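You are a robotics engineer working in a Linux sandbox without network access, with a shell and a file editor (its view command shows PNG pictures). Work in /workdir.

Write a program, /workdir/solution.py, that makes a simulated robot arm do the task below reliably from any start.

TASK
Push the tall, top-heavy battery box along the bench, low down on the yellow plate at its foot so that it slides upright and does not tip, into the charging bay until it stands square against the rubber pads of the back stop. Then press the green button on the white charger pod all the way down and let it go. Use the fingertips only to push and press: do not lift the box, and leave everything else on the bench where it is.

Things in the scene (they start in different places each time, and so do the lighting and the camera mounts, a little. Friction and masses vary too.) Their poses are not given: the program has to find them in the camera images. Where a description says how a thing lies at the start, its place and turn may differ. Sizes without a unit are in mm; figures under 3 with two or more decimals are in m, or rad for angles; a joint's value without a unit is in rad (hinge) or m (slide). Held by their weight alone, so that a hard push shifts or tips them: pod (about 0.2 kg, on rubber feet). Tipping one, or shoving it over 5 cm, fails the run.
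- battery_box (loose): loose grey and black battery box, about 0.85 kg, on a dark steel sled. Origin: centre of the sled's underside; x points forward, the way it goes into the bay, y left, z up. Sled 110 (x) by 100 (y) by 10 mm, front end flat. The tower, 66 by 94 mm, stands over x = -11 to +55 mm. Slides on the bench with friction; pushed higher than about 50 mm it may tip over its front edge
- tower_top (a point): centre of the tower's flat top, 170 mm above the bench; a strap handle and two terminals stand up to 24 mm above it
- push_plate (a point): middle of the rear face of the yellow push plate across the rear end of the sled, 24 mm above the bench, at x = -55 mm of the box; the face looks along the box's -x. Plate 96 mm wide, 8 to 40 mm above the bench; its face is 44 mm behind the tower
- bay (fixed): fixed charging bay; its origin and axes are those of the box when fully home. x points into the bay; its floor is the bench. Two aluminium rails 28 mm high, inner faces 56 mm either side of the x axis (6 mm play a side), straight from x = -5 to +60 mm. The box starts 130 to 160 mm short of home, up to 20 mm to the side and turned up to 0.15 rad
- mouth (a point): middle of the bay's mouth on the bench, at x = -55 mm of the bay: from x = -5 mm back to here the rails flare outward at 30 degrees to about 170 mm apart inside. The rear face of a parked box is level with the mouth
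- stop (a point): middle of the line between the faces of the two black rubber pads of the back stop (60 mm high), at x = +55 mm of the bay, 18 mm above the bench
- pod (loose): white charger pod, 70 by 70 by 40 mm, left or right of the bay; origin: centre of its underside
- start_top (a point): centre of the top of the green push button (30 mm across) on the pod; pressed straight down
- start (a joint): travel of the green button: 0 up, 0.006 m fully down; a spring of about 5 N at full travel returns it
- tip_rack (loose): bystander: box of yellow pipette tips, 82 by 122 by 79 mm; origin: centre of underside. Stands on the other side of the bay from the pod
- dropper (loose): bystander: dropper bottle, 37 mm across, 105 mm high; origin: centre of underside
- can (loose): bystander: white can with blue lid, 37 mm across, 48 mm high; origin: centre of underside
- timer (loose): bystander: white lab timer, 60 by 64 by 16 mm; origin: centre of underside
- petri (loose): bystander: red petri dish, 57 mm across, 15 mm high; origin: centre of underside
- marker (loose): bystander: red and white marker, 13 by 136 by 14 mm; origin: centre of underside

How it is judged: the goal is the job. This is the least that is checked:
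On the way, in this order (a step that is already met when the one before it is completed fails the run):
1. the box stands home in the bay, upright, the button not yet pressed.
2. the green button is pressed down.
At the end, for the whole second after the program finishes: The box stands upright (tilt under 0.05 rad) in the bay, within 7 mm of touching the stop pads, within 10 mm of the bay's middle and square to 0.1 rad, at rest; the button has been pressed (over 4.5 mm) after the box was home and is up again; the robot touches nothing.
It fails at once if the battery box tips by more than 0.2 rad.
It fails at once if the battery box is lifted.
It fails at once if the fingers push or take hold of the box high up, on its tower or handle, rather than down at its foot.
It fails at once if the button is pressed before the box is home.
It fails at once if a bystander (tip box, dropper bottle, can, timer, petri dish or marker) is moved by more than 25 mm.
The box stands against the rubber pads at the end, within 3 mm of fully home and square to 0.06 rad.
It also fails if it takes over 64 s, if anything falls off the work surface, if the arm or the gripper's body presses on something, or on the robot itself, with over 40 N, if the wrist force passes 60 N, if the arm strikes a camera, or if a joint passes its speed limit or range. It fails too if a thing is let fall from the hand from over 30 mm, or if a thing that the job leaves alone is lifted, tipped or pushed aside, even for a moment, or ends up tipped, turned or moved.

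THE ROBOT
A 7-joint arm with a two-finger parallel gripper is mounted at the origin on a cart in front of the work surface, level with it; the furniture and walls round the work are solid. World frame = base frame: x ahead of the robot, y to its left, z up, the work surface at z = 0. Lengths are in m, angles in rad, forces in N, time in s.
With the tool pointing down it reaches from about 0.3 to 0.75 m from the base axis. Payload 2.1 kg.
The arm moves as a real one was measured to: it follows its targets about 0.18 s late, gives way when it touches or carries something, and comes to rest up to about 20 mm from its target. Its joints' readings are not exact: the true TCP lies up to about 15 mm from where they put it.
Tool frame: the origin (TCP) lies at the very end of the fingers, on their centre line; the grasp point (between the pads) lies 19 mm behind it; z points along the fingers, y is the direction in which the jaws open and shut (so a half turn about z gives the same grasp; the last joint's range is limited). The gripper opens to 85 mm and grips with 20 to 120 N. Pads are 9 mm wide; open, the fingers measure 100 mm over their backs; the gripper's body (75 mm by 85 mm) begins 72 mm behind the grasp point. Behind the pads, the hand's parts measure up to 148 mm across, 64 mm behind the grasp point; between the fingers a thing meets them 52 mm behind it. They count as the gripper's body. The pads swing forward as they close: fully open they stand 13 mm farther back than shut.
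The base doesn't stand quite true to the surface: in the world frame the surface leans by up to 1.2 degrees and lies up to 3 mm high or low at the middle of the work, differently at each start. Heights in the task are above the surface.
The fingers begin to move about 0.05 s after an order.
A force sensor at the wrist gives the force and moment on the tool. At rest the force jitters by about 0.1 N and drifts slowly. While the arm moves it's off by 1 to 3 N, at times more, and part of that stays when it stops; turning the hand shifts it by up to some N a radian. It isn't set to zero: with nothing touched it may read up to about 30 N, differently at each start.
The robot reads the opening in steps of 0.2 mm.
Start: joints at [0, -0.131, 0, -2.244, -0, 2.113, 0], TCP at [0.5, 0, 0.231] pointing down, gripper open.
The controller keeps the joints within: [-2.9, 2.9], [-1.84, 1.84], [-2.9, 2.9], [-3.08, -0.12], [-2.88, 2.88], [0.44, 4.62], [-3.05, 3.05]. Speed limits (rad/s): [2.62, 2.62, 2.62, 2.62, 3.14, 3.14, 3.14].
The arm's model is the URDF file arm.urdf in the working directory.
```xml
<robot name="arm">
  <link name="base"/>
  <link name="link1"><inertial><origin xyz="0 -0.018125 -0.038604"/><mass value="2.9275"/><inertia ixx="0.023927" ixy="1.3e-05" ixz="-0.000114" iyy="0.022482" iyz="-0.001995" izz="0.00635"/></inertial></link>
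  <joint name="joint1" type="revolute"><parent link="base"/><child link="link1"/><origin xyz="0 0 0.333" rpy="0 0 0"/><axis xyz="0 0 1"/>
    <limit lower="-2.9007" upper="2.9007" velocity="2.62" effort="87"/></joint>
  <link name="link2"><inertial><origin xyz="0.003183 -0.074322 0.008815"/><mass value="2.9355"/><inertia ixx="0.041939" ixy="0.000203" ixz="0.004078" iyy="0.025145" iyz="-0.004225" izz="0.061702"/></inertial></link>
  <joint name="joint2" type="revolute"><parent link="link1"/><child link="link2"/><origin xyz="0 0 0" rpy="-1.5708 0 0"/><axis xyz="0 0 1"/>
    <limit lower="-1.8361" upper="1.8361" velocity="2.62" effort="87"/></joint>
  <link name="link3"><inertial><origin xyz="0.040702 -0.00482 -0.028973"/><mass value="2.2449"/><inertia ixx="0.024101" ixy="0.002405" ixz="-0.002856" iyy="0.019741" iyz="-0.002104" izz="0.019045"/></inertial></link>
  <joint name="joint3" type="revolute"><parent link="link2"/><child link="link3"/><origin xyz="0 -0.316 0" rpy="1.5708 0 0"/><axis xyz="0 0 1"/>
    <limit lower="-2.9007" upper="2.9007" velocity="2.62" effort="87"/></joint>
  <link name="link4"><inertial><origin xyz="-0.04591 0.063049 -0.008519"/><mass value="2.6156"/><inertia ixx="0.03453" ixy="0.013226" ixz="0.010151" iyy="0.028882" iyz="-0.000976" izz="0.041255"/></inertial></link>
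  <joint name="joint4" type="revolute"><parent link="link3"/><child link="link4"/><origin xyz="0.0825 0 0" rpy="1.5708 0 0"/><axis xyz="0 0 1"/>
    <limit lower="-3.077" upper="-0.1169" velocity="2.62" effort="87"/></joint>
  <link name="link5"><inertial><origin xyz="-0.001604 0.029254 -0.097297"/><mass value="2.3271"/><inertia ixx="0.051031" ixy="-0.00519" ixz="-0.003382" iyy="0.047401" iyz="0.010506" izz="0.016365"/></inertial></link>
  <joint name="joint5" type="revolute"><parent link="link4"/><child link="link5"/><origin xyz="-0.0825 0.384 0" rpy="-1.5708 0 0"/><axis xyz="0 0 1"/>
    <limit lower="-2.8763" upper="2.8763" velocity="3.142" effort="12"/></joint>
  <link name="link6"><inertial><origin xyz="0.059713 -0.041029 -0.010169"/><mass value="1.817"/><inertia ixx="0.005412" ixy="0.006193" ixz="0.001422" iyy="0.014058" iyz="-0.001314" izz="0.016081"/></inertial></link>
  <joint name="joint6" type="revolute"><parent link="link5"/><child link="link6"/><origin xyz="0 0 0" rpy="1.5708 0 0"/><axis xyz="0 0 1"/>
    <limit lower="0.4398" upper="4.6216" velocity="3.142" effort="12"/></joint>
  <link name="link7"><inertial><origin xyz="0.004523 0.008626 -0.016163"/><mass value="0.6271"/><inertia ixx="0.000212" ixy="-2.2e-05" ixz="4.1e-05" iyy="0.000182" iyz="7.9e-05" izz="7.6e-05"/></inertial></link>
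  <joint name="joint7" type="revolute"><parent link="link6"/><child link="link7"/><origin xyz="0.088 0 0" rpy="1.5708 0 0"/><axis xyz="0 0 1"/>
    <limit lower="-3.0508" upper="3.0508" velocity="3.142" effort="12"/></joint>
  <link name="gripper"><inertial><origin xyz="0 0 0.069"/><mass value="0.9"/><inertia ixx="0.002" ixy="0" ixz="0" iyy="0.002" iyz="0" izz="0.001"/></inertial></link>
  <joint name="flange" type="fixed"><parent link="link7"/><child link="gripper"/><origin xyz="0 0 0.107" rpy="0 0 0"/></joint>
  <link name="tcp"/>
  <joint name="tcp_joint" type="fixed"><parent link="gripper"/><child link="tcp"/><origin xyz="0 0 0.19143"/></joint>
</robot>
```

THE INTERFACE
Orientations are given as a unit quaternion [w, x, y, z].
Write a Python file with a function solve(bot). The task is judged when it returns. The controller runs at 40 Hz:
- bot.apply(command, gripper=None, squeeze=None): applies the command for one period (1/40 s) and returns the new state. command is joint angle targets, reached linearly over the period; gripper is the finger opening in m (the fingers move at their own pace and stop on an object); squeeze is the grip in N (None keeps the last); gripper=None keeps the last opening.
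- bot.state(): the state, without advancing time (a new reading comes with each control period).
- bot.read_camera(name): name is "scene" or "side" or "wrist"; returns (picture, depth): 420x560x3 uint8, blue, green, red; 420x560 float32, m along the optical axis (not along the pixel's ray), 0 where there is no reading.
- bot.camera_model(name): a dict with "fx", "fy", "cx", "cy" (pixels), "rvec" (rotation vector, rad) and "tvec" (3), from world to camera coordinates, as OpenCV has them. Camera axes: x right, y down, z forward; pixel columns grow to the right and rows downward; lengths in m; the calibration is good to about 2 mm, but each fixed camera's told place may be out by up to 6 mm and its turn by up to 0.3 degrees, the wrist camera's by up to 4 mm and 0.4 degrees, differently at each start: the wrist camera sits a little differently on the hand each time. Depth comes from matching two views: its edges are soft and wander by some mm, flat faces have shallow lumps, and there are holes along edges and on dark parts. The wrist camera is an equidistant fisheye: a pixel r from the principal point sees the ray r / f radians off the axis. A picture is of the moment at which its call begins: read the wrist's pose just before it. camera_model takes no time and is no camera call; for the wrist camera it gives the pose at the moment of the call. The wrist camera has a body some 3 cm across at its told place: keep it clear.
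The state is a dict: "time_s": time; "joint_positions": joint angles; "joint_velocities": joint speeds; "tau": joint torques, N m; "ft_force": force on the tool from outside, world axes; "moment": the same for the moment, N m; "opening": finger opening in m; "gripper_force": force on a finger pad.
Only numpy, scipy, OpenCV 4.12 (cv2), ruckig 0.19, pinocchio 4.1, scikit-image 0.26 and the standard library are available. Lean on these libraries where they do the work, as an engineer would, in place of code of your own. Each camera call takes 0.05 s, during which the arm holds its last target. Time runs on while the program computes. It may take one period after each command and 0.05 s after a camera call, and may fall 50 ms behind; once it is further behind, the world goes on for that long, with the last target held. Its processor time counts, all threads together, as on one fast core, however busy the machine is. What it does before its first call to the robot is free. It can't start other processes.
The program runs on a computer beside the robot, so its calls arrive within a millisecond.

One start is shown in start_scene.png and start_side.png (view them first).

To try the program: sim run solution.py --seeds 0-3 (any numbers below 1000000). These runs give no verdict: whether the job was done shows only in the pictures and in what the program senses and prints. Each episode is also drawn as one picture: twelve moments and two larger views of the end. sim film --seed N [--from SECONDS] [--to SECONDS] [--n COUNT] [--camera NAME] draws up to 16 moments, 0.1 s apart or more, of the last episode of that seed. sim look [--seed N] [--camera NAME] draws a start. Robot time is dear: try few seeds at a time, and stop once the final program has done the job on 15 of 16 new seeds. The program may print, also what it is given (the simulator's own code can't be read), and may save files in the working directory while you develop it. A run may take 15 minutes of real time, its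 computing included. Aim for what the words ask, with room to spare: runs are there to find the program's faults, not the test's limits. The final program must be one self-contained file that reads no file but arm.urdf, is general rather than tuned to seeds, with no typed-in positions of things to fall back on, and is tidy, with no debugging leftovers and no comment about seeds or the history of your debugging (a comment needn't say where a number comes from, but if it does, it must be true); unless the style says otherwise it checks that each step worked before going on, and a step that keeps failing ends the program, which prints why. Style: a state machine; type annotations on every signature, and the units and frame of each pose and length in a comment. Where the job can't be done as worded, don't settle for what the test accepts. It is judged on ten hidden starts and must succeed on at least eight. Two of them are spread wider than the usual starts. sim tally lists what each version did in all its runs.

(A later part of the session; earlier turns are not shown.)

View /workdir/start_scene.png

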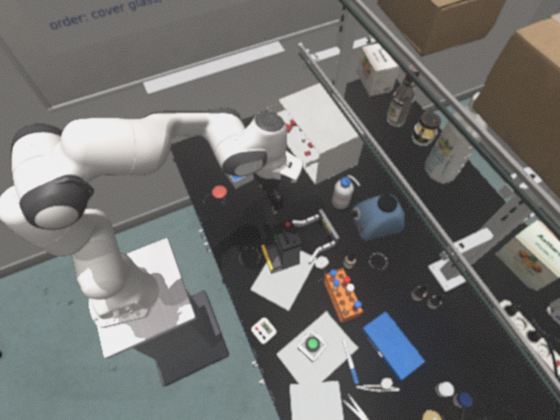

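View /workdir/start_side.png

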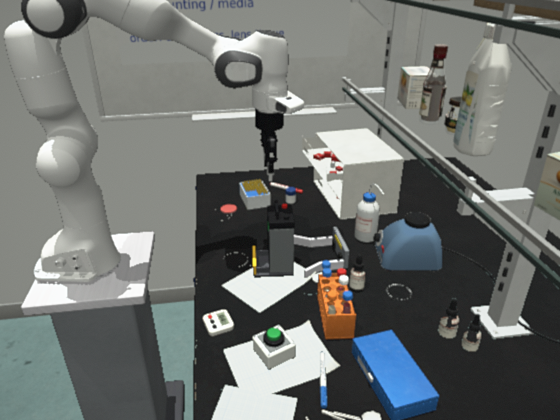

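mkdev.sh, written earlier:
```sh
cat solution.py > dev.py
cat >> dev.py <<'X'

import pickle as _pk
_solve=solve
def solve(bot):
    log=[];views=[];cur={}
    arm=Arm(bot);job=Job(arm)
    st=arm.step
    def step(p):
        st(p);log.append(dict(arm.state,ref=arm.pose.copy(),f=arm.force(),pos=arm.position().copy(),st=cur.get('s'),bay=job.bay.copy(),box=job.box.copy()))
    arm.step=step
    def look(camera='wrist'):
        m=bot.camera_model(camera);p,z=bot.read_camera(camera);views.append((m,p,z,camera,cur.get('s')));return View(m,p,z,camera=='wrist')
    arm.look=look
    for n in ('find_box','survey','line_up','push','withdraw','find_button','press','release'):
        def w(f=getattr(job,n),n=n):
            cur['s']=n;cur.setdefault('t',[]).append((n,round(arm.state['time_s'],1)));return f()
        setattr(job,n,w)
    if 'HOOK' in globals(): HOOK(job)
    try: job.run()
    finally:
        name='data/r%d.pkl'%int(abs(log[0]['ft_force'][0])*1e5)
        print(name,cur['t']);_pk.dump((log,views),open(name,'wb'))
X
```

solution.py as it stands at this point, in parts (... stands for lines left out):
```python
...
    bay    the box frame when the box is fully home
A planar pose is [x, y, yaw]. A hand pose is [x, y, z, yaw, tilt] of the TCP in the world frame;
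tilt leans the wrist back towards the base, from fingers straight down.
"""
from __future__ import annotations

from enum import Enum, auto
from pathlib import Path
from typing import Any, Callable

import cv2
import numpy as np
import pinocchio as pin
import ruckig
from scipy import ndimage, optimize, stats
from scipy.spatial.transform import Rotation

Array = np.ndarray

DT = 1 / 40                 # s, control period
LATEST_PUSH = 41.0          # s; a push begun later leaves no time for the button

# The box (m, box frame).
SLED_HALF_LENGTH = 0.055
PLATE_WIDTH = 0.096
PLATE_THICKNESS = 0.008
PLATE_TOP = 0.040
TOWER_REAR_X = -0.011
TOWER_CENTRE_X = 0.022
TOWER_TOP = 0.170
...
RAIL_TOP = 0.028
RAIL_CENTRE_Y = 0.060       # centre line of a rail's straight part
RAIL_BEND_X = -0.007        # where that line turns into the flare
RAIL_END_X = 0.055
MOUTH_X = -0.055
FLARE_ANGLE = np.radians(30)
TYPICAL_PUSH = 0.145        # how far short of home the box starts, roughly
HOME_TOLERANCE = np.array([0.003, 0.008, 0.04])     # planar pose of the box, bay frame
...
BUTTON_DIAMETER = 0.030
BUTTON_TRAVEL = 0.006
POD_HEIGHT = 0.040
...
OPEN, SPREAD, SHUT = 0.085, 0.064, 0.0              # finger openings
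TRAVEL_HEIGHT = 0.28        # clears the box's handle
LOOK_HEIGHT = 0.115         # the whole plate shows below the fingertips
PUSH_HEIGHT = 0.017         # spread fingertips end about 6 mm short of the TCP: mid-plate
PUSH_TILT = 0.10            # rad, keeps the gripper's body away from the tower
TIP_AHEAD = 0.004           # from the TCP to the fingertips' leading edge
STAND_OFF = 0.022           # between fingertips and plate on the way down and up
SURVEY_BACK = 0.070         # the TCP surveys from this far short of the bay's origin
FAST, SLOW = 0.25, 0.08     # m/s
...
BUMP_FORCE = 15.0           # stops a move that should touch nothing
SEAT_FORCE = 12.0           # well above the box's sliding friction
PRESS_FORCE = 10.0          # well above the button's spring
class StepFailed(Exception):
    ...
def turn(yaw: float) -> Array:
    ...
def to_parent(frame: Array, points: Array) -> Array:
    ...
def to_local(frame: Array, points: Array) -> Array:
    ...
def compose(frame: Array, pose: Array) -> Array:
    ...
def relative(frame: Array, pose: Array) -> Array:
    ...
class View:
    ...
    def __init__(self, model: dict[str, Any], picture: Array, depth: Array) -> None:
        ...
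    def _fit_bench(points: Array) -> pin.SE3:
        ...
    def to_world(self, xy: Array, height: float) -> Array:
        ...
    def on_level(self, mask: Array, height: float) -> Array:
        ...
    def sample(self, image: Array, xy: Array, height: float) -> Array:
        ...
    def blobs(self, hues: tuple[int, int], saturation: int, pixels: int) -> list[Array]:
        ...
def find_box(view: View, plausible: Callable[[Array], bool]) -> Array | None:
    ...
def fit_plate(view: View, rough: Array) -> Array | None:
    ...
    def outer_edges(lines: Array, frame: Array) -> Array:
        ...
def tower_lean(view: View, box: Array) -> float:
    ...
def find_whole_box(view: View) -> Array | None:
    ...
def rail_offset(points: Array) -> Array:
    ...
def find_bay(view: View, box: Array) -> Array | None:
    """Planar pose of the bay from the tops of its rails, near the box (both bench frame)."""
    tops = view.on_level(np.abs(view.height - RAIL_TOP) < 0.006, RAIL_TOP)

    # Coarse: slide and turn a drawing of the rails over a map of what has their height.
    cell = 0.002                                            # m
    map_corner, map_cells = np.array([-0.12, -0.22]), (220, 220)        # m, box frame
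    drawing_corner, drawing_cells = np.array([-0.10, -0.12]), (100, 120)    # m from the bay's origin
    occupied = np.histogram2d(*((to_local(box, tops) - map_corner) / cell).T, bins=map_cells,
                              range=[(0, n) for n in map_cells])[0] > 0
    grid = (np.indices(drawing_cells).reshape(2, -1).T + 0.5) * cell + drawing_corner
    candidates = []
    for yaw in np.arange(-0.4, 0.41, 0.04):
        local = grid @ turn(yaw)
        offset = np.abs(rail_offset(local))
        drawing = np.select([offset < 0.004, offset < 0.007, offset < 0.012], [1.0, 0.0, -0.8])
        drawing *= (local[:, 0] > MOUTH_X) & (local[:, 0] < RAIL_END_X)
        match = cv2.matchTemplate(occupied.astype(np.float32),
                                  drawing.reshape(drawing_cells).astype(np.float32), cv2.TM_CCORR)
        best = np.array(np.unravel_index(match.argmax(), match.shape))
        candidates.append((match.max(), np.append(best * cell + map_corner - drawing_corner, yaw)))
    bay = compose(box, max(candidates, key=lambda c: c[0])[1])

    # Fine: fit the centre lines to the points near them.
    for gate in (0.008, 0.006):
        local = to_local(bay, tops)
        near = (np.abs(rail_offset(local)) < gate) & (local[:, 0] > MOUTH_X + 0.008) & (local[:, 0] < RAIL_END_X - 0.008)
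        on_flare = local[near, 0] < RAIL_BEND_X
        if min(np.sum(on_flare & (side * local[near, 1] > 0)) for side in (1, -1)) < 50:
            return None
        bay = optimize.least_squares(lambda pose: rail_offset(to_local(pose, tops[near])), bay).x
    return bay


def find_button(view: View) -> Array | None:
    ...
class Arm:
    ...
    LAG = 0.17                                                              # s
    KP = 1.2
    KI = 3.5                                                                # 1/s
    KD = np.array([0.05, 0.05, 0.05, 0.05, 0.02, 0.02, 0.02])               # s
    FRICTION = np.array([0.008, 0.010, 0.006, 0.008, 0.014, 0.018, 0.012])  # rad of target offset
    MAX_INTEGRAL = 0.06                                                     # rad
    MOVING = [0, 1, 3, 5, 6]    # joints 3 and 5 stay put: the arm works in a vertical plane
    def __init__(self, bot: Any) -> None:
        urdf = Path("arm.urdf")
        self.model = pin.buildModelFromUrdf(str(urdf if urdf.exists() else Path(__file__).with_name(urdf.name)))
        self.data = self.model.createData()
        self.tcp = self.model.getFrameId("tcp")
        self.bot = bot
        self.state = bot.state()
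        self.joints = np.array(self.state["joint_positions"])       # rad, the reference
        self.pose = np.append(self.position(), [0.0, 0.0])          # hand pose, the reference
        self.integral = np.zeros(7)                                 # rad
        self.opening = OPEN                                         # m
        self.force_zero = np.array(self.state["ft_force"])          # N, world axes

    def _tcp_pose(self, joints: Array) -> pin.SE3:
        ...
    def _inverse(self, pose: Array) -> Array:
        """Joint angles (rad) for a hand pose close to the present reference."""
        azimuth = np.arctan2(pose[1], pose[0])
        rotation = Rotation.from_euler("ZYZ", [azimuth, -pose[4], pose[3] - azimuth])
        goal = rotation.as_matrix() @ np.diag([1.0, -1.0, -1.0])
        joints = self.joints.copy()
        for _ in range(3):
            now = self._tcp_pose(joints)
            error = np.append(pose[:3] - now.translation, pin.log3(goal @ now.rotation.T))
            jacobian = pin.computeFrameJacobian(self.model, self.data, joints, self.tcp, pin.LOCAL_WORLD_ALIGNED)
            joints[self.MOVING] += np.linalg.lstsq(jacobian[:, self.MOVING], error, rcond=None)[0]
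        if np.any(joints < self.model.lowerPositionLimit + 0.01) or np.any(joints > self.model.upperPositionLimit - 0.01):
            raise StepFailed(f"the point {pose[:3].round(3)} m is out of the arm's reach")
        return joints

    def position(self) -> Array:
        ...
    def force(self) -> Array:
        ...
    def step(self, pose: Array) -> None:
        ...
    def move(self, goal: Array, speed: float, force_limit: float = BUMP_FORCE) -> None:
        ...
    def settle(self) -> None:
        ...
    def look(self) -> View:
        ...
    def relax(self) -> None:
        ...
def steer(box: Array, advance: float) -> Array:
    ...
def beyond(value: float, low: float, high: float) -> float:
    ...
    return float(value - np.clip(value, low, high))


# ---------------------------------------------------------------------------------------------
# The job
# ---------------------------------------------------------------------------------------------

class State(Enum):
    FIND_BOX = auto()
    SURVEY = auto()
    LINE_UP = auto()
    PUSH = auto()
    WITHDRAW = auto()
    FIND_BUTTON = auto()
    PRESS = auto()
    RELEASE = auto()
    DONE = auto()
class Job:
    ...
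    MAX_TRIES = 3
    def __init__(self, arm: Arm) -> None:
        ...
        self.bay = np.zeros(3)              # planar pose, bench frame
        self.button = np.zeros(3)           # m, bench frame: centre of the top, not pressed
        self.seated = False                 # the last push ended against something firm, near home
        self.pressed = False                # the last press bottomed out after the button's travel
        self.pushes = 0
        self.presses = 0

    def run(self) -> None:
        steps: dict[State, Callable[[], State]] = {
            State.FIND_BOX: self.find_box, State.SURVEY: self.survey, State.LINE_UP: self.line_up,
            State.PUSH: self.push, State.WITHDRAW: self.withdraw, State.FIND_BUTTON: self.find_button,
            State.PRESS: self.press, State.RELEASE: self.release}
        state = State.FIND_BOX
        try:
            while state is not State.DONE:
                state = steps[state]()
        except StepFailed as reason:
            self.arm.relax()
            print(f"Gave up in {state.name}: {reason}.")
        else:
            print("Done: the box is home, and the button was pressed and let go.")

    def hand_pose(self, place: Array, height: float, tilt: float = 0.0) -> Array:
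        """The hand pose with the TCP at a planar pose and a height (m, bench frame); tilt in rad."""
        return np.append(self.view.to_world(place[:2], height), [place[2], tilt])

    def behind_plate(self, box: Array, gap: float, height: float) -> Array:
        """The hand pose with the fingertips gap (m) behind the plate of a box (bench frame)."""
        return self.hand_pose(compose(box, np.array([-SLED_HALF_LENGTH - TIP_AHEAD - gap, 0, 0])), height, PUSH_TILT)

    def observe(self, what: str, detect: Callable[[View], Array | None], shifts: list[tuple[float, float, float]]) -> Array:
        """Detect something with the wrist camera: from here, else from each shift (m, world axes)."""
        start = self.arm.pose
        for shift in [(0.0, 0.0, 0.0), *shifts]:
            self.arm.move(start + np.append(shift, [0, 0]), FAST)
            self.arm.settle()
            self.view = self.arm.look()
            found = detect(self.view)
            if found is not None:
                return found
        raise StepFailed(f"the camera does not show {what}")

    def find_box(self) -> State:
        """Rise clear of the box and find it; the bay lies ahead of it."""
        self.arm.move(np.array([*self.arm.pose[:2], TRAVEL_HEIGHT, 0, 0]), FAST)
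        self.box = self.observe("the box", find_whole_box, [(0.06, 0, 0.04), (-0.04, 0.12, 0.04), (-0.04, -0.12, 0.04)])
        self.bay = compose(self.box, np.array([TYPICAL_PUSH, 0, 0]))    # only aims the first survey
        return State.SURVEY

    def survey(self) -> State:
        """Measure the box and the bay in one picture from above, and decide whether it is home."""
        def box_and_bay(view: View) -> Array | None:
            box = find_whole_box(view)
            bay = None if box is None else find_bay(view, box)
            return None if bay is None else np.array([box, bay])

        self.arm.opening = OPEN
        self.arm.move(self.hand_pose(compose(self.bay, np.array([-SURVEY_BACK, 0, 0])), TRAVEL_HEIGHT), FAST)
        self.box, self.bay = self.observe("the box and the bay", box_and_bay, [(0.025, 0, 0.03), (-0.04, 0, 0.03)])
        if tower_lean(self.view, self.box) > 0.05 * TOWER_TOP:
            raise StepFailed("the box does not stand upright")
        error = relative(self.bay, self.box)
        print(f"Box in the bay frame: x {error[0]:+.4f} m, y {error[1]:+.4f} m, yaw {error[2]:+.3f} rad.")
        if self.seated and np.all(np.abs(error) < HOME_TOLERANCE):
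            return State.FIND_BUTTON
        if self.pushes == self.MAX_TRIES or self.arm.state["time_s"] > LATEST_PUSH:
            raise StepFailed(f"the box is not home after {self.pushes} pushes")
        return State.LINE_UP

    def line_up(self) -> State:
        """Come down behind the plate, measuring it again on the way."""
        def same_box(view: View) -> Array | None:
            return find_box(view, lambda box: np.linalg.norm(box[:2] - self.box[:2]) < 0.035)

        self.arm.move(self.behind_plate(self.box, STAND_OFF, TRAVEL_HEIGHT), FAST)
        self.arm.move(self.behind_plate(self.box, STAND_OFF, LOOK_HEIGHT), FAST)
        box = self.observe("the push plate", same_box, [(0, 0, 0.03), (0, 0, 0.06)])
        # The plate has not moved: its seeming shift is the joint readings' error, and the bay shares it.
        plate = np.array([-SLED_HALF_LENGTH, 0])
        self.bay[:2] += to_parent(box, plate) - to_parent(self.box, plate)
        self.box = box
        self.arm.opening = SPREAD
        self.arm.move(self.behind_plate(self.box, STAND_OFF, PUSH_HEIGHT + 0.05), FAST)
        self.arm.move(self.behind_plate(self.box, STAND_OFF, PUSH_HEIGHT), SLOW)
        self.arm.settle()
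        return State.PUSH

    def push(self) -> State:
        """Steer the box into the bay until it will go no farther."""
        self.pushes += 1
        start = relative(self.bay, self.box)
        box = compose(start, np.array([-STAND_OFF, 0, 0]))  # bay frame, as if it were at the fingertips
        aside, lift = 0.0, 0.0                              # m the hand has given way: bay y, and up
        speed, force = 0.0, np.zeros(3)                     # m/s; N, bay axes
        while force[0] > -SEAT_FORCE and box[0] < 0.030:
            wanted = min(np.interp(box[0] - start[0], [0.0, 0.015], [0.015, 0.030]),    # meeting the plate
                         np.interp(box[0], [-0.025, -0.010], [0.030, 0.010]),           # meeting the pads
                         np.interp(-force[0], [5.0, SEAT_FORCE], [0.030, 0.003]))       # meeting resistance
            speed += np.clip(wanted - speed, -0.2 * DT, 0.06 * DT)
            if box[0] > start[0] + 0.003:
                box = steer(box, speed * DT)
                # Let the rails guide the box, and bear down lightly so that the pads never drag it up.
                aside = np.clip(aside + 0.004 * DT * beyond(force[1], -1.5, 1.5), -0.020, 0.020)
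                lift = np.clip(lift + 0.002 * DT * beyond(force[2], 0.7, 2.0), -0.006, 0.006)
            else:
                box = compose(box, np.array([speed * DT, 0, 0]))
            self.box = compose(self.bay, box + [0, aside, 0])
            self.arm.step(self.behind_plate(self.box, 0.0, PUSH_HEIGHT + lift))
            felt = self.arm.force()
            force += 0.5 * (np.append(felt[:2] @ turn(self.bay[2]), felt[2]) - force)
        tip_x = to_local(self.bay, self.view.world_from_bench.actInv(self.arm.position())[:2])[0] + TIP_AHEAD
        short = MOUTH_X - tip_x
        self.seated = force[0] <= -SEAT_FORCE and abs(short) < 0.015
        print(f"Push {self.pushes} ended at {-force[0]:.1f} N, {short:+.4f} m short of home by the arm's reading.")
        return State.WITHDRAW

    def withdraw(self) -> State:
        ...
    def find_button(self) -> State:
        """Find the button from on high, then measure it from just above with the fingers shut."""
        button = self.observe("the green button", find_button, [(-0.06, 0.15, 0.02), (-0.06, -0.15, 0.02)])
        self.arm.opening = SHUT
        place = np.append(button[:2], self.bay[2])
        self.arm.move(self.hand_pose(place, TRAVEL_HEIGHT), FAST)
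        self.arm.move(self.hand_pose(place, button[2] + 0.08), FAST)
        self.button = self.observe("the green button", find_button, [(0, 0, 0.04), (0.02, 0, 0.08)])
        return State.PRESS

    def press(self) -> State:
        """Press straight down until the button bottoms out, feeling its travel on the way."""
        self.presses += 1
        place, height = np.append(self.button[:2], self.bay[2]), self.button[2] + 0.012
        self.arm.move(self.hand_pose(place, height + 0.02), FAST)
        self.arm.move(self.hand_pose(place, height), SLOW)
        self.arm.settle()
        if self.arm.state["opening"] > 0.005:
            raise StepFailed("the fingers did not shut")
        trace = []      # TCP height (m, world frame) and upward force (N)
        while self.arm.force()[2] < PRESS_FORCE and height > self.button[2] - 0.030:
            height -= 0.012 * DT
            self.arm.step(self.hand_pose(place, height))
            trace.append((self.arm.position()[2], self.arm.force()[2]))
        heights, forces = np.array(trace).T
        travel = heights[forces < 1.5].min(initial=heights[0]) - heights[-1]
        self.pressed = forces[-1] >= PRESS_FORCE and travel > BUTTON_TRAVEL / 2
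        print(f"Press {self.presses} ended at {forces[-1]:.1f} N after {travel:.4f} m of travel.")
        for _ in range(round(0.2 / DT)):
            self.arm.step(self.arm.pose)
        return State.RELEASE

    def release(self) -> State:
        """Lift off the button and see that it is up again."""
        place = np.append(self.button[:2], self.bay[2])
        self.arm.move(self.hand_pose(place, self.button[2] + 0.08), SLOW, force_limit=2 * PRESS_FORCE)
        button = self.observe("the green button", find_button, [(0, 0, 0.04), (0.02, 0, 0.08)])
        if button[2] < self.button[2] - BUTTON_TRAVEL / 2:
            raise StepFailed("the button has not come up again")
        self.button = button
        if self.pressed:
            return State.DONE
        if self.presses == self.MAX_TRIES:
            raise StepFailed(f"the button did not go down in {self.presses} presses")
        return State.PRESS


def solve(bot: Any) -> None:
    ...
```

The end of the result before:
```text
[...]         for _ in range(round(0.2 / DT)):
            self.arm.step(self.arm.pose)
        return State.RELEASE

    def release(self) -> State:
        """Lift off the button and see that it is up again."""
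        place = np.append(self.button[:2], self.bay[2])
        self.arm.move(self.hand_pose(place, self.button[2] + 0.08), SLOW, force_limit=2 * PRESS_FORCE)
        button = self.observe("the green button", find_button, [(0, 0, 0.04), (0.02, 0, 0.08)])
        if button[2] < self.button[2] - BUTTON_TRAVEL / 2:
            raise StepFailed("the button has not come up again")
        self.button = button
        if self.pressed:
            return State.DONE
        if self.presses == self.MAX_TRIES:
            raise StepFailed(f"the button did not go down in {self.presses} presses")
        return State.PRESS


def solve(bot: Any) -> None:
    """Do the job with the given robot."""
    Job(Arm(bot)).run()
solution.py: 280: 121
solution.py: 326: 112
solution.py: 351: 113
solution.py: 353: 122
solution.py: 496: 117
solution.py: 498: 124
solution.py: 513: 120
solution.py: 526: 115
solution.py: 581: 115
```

```bash
cd /workdir; python3 - <<'E'
s=open('solution.py').read()
def rep(a,b):
    global s
    assert s.count(a)==1,(s.count(a),a); s=s.replace(a,b)
rep("LATEST_PUSH = 41.0 ","LATEST_PUSH = 38.0 ")
rep("""        near = (np.abs(rail_offset(local)) < gate) & (local[:, 0] > MOUTH_X + 0.008) & (local[:, 0] < RAIL_END_X - 0.008)
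""","""        near = np.abs(rail_offset(local)) < gate
        near &= (local[:, 0] > MOUTH_X + 0.008) & (local[:, 0] < RAIL_END_X - 0.008)
""")
rep("""        urdf = Path("arm.urdf")
        self.model = pin.buildModelFromUrdf(str(urdf if urdf.exists() else Path(__file__).with_name(urdf.name)))
""","""        self.model = pin.buildModelFromUrdf("arm.urdf")
""")
rep("from pathlib import Path\n","")
rep("""            jacobian = pin.computeFrameJacobian(self.model, self.data, joints, self.tcp, pin.LOCAL_WORLD_ALIGNED)
""","""            jacobian = pin.computeFrameJacobian(
                self.model, self.data, joints, self.tcp, pin.LOCAL_WORLD_ALIGNED)
""")
rep("""        if np.any(joints < self.model.lowerPositionLimit + 0.01) or np.any(joints > self.model.upperPositionLimit - 0.01):
""","""        margin = np.minimum(joints - self.model.lowerPositionLimit, self.model.upperPositionLimit - joints)
        if margin.min() < 0.01:
""")
rep("""        return self.hand_pose(compose(box, np.array([-SLED_HALF_LENGTH - TIP_AHEAD - gap, 0, 0])), height, PUSH_TILT)
""","""        place = compose(box, np.array([-SLED_HALF_LENGTH - TIP_AHEAD - gap, 0, 0]))
        return self.hand_pose(place, height, PUSH_TILT)
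""")
rep("""Array | None], shifts: list[tuple[float, float, float]]) -> Array:""","""Array | None],
                shifts: list[tuple[float, float, float]]) -> Array:""")
rep("""find_whole_box, [(0.06, 0, 0.04)""","""find_whole_box,
                                [(0.06, 0, 0.04)""")
rep("""box_and_bay, [(0.025""","""box_and_bay,
                                          [(0.025""")
rep("""        print(f"Push {self.pushes} ended at {-force[0]:.1f} N, {short:+.4f} m short of home by the arm's reading.")
""","""        print(f"Push {self.pushes} ended at {-force[0]:.1f} N, {short:+.4f} m short of home by the joints.")
""")
rep("        short = MOUTH_X - tip_x\n","        short = MOUTH_X - tip_x     # m, along the bay's x\n")
rep("""    def run(self) -> None:
""","""    def run(self) -> None:
        \"\"\"Step through the states until the job is done or a step fails for good.\"\"\"
""")
rep("""class State(Enum):
""","""class State(Enum):
    \"\"\"The steps of the job.\"\"\"

""")
rep("""        place, height = np.append(self.button[:2], self.bay[2]), self.button[2] + 0.012
""","""        place = np.append(self.button[:2], self.bay[2])     # planar pose, bench frame
        height = self.button[2] + 0.012                     # m above the bench
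""")
rep("""        error = relative(self.bay, self.box)
""","""        error = relative(self.bay, self.box)    # planar pose, bay frame
""")
rep("""        start = relative(self.bay, self.box)
""","""        start = relative(self.bay, self.box)                # planar pose, bay frame
""")
rep("""        plate = np.array([-SLED_HALF_LENGTH, 0])
""","""        plate = np.array([-SLED_HALF_LENGTH, 0])    # m, box frame
""")
rep("SHUT\n        place = np.append(button[:2], self.bay[2])\n","SHUT\n        place = np.append(button[:2], self.bay[2])          # planar pose, bench frame\n")
rep('''again."""
        place = np.append(self.button[:2], self.bay[2])
''','''again."""
        place = np.append(self.button[:2], self.bay[2])     # planar pose, bench frame
''')
rep("so that the pads never drag it up","so that the fingers don't drag it up")
rep("# meeting the pads","# meeting the stop")
open('solution.py','w').write(s)
E
awk 'length>110{print FILENAME": "FNR": "length}' solution.py; sim run solution.py --seeds 100-105
```

```text
seed 100: ran (35.95 s, 0.1 s of it while the program computed)
  peaks (forces smoothed over 0.04 s; joint_speed as a share of its limit): {'wrist_N': 15.71, 'joint_speed': 0.41}
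  printed:
    Box in the bay frame: x -0.1288 m, y +0.0051 m, yaw +0.133 rad.
    Push 1 ended at 12.2 N, -0.0003 m short of home by the joints.
    Box in the bay frame: x +0.0004 m, y +0.0007 m, yaw -0.012 rad.
    Press 1 ended at 10.4 N after 0.0056 m of travel.
    Done: the box is home, and the button was pressed and let go.
seed 101: ran (36.43 s)
  peaks (forces smoothed over 0.04 s; joint_speed as a share of its limit): {'wrist_N': 14.11, 'joint_speed': 0.4}
  printed:
    Box in the bay frame: x -0.1486 m, y +0.0168 m, yaw -0.039 rad.
    Push 1 ended at 12.3 N, -0.0007 m short of home by the joints.
    Box in the bay frame: x +0.0013 m, y +0.0015 m, yaw -0.008 rad.
    Press 1 ended at 10.2 N after 0.0060 m of travel.
    Done: the box is home, and the button was pressed and let go.
seed 102: ran (34.25 s)
  peaks (forces smoothed over 0.04 s; joint_speed as a share of its limit): {'wrist_N': 16.2, 'joint_speed': 0.37}
  printed:
    Box in the bay frame: x -0.1383 m, y -0.0015 m, yaw +0.016 rad.
    Push 1 ended at 12.1 N, -0.0018 m short of home by the joints.
    Box in the bay frame: x +0.0003 m, y +0.0013 m, yaw -0.000 rad.
    Press 1 ended at 10.7 N after 0.0059 m of travel.
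    Done: the box is home, and the button was pressed and let go.
seed 103: ran (34.55 s)
  peaks (forces smoothed over 0.04 s; joint_speed as a share of its limit): {'wrist_N': 14.91, 'joint_speed': 0.37}
  printed:
    Box in the bay frame: x -0.1328 m, y -0.0153 m, yaw +0.052 rad.
    Push 1 ended at 12.0 N, +0.0000 m short of home by the joints.
    Box in the bay frame: x +0.0007 m, y -0.0015 m, yaw +0.006 rad.
    Press 1 ended at 10.5 N after 0.0068 m of travel.
    Done: the box is home, and the button was pressed and let go.
seed 104: ran (36.03 s)
  peaks (forces smoothed over 0.04 s; joint_speed as a share of its limit): {'wrist_N': 15.67, 'joint_speed': 0.38}
  printed:
    Box in the bay frame: x -0.1467 m, y +0.0104 m, yaw -0.021 rad.
    Push 1 ended at 12.1 N, -0.0006 m short of home by the joints.
    Box in the bay frame: x +0.0005 m, y +0.0020 m, yaw -0.006 rad.
    Press 1 ended at 10.1 N after 0.0058 m of travel.
    Done: the box is home, and the button was pressed and let go.
seed 105: ran (35.2 s)
  peaks (forces smoothed over 0.04 s; joint_speed as a share of its limit): {'wrist_N': 15.7, 'joint_speed': 0.38}
  printed:
    Box in the bay frame: x -0.1459 m, y -0.0122 m, yaw +0.009 rad.
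    Push 1 ended at 12.2 N, -0.0039 m short of home by the joints.
    Box in the bay frame: x +0.0007 m, y +0.0020 m, yaw +0.005 rad.
    Press 1 ended at 10.1 N after 0.0057 m of travel.
    Done: the box is home, and the button was pressed and let go.
seed 100 drawn, picture: /workdir/pics/film_23_100.png
seed 101 drawn, picture: /workdir/pics/film_23_101.png
seed 102 drawn, picture: /workdir/pics/film_23_102.png
seed 103 drawn, picture: /workdir/pics/film_23_103.png
seed 104 drawn, picture: /workdir/pics/film_23_104.png
seed 105 drawn, picture: /workdir/pics/film_23_105.png
6 run
```

```bash
cd /workdir; sim run solution.py --seeds 106-110; sim run solution.py --seeds 111-115; sim tally
```

```text
seed 106: ran (35.5 s, 0.12 s of it while the program computed)
  peaks (forces smoothed over 0.04 s; joint_speed as a share of its limit): {'wrist_N': 15.21, 'joint_speed': 0.42}
  printed:
    Box in the bay frame: x -0.1292 m, y -0.0138 m, yaw -0.080 rad.
    Push 1 ended at 12.1 N, -0.0021 m short of home by the joints.
    Box in the bay frame: x +0.0003 m, y -0.0011 m, yaw -0.005 rad.
    Press 1 ended at 10.3 N after 0.0059 m of travel.
    Done: the box is home, and the button was pressed and let go.
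seed 107: ran (36.18 s, 0.05 s of it while the program computed)
  peaks (forces smoothed over 0.04 s; joint_speed as a share of its limit): {'wrist_N': 15.6, 'joint_speed': 0.39}
  printed:
    Box in the bay frame: x -0.1437 m, y -0.0167 m, yaw +0.159 rad.
    Push 1 ended at 12.1 N, -0.0023 m short of home by the joints.
    Box in the bay frame: x +0.0001 m, y -0.0007 m, yaw +0.010 rad.
    Press 1 ended at 11.0 N after 0.0063 m of travel.
    Done: the box is home, and the button was pressed and let go.
seed 108: ran (35.62 s, 0.07 s of it while the program computed)
  peaks (forces smoothed over 0.04 s; joint_speed as a share of its limit): {'wrist_N': 15.69, 'joint_speed': 0.4}
  printed:
    Box in the bay frame: x -0.1519 m, y -0.0160 m, yaw +0.108 rad.
    Push 1 ended at 12.2 N, +0.0025 m short of home by the joints.
    Box in the bay frame: x -0.0003 m, y -0.0014 m, yaw -0.004 rad.
    Press 1 ended at 10.5 N after 0.0053 m of travel.
    Done: the box is home, and the button was pressed and let go.
seed 109: ran (37.0 s)
  peaks (forces smoothed over 0.04 s; joint_speed as a share of its limit): {'wrist_N': 15.0, 'joint_speed': 0.35}
  printed:
    Box in the bay frame: x -0.1402 m, y -0.0128 m, yaw +0.002 rad.
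    Push 1 ended at 12.2 N, -0.0025 m short of home by the joints.
    Box in the bay frame: x +0.0003 m, y -0.0001 m, yaw -0.009 rad.
    Press 1 ended at 10.5 N after 0.0064 m of travel.
    Done: the box is home, and the button was pressed and let go.
seed 110: ran (35.63 s)
  peaks (forces smoothed over 0.04 s; joint_speed as a share of its limit): {'wrist_N': 15.34, 'joint_speed': 0.39}
  printed:
    Box in the bay frame: x -0.1504 m, y +0.0155 m, yaw +0.066 rad.
    Push 1 ended at 12.1 N, -0.0005 m short of home by the joints.
    Box in the bay frame: x -0.0001 m, y +0.0021 m, yaw -0.011 rad.
    Press 1 ended at 10.7 N after 0.0059 m of travel.
    Done: the box is home, and the button was pressed and let go.
seed 106 drawn, picture: /workdir/pics/film_28_106.png
seed 107 drawn, picture: /workdir/pics/film_28_107.png
seed 108 drawn, picture: /workdir/pics/film_28_108.png
seed 109 drawn, picture: /workdir/pics/film_28_109.png
seed 110 drawn, picture: /workdir/pics/film_28_110.png
5 run
seed 111: ran (35.48 s)
  peaks (forces smoothed over 0.04 s; joint_speed as a share of its limit): {'wrist_N': 16.1, 'joint_speed': 0.37}
  printed:
    Box in the bay frame: x -0.1355 m, y -0.0152 m, yaw +0.138 rad.
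    Push 1 ended at 12.2 N, -0.0014 m short of home by the joints.
    Box in the bay frame: x +0.0005 m, y +0.0009 m, yaw +0.001 rad.
    Press 1 ended at 10.3 N after 0.0065 m of travel.
    Done: the box is home, and the button was pressed and let go.
seed 112: ran (36.03 s, 0.08 s of it while the program computed)
  peaks (forces smoothed over 0.04 s; joint_speed as a share of its limit): {'wrist_N': 15.28, 'joint_speed': 0.37}
  printed:
    Box in the bay frame: x -0.1551 m, y -0.0001 m, yaw -0.068 rad.
    Push 1 ended at 12.2 N, -0.0030 m short of home by the joints.
    Box in the bay frame: x +0.0009 m, y +0.0037 m, yaw -0.002 rad.
    Press 1 ended at 10.1 N after 0.0060 m of travel.
    Done: the box is home, and the button was pressed and let go.
seed 113: ran (35.18 s)
  peaks (forces smoothed over 0.04 s; joint_speed as a share of its limit): {'wrist_N': 15.13, 'joint_speed': 0.37}
  printed:
    Box in the bay frame: x -0.1447 m, y +0.0194 m, yaw -0.104 rad.
    Push 1 ended at 12.1 N, -0.0045 m short of home by the joints.
    Box in the bay frame: x +0.0004 m, y +0.0018 m, yaw -0.010 rad.
    Press 1 ended at 10.5 N after 0.0054 m of travel.
    Done: the box is home, and the button was pressed and let go.
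seed 114: ran (35.0 s)
  peaks (forces smoothed over 0.04 s; joint_speed as a share of its limit): {'wrist_N': 15.47, 'joint_speed': 0.39}
  printed:
    Box in the bay frame: x -0.1399 m, y +0.0048 m, yaw +0.007 rad.
    Push 1 ended at 12.3 N, +0.0000 m short of home by the joints.
    Box in the bay frame: x +0.0001 m, y +0.0011 m, yaw -0.003 rad.
    Press 1 ended at 10.4 N after 0.0063 m of travel.
    Done: the box is home, and the button was pressed and let go.
seed 115: ran (36.75 s)
  peaks (forces smoothed over 0.04 s; joint_speed as a share of its limit): {'wrist_N': 15.14, 'joint_speed': 0.38}
  printed:
    Box in the bay frame: x -0.1576 m, y -0.0158 m, yaw -0.023 rad.
    Push 1 ended at 12.0 N, -0.0046 m short of home by the joints.
    Box in the bay frame: x +0.0002 m, y -0.0001 m, yaw +0.008 rad.
    Press 1 ended at 10.6 N after 0.0058 m of travel.
    Done: the box is home, and the button was pressed and let go.
seed 111 drawn, picture: /workdir/pics/film_33_111.png
seed 112 drawn, picture: /workdir/pics/film_33_112.png
seed 113 drawn, picture: /workdir/pics/film_33_113.png
seed 114 drawn, picture: /workdir/pics/film_33_114.png
seed 115 drawn, picture: /workdir/pics/film_33_115.png
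5 run
version 1, grab.py: 4 runs, on seeds 0-3; peak wrist force 0 N, highest fall 0 mm, largest shift of a thing to be left alone 0 mm
version 2, exp1.py: 2 runs, on seeds 0-1; peak wrist force 37 N, highest fall 10 mm, largest shift of a thing to be left alone 141 mm
version 3, exp2.py: 1 runs, on seeds 2; peak wrist force 25 N, highest fall 0 mm, largest shift of a thing to be left alone 0 mm
version 4, exp3.py: 1 runs, on seeds 2; peak wrist force 2 N, highest fall 0 mm, largest shift of a thing to be left alone 0 mm
version 5, dev.py: 2 runs, on seeds 0-1; peak wrist force 16 N, highest fall 0 mm, largest shift of a thing to be left alone 0 mm
version 6, dev.py: 4 runs, on seeds 2-5; peak wrist force 16 N, highest fall 0 mm, largest shift of a thing to be left alone 0 mm
version 7, stress1.py: 1 runs, on seeds 6; peak wrist force 16 N, highest fall 0 mm, largest shift of a thing to be left alone 0 mm
version 8, stress2.py: 1 runs, on seeds 7; peak wrist force 16 N, highest fall 0 mm, largest shift of a thing to be left alone 0 mm
version 9, stress3.py: 1 runs, on seeds 8; peak wrist force 15 N, highest fall 0 mm, largest shift of a thing to be left alone 0 mm
version 10, solution.py as it stands: 16 runs, on seeds 100-115; peak wrist force 16 N, highest fall 0 mm, largest shift of a thing to be left alone 0 mm
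```

```bash
cd /workdir; python3 - <<'E'
import cv2,glob,numpy as np
ims=[]
for s in range(100,116):
    im=cv2.imread(glob.glob(f'pics/film_*_{s}.png')[0])[675:,600:][130:400,210:480]
    im=cv2.resize(cv2.convertScaleAbs(im,alpha=1.5),None,fx=1.7,fy=1.7,interpolation=cv2.INTER_CUBIC);cv2.putText(im,str(s),(5,22),0,.8,(0,0,255),2);ims.append(im)
cv2.imwrite('pics/ends.png',np.vstack([np.hstack(ims[i:i+4]) for i in range(0,16,4)]))
E
mkdir -p scratch; mv an.py dev.py exp*.py grab.py lib.py mkdev.sh stress*.py t.py t2.py t3.py v.py v2.py data scratch/; rm -rf __pycache__; ls
```

View /workdir/pics/ends.png

```text
arm.urdf
pics
scratch
solution.py
start_scene.png
start_side.png
```

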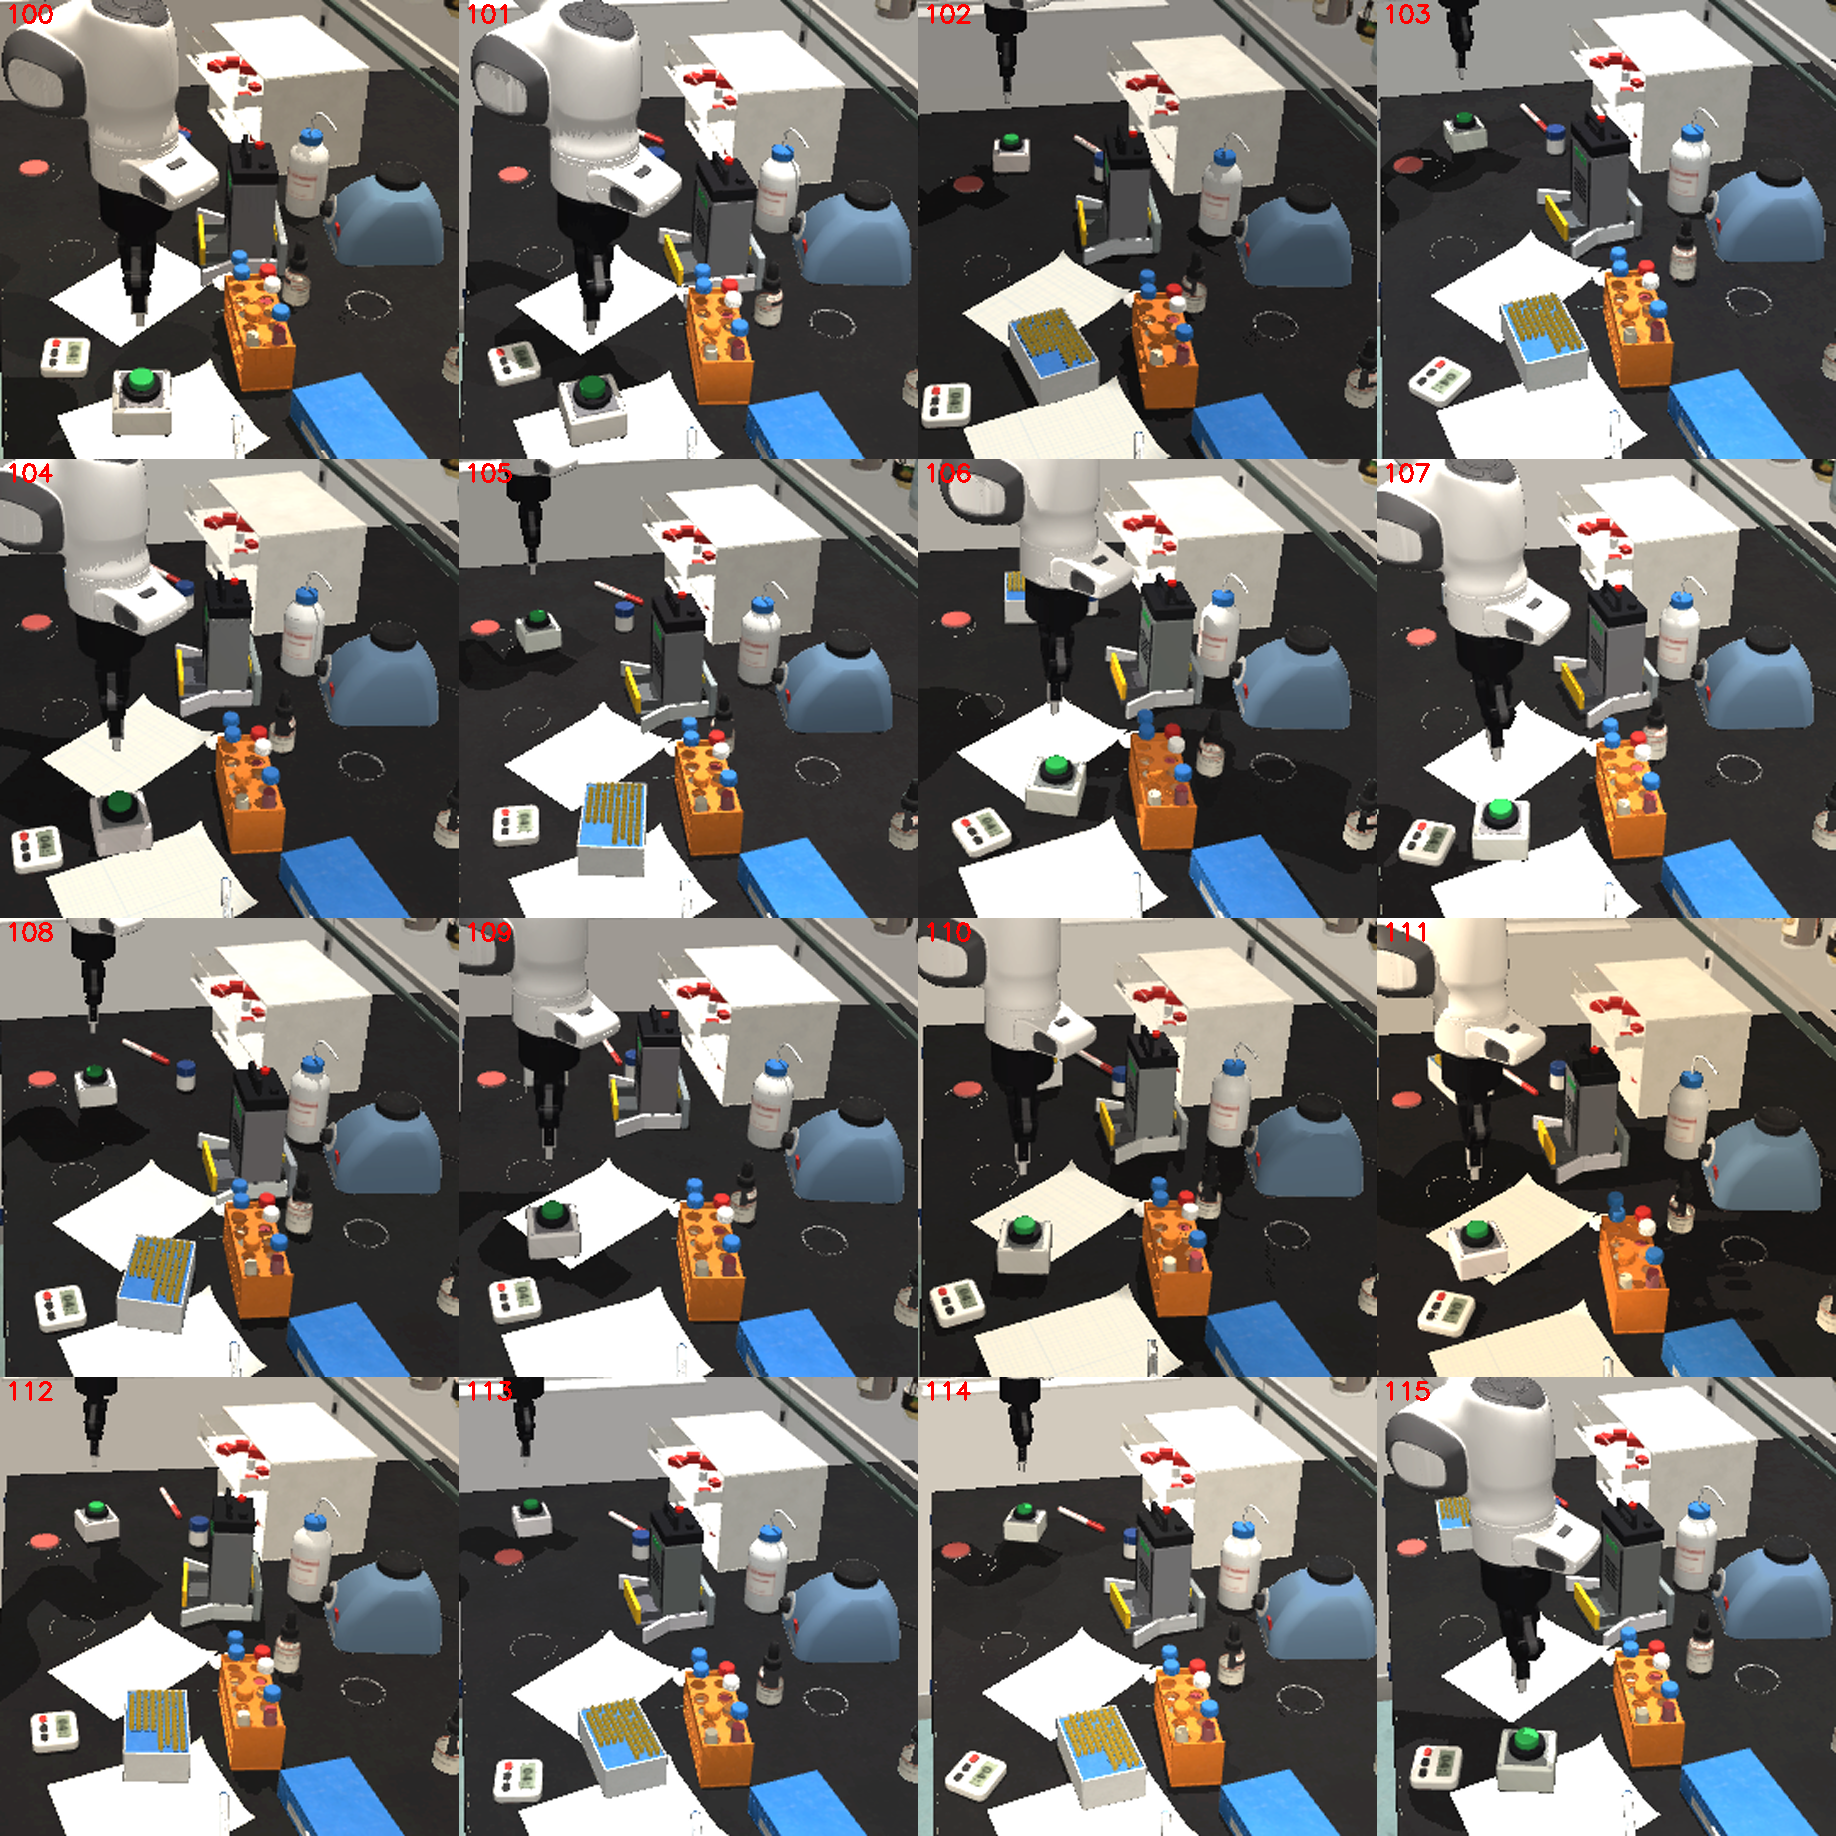

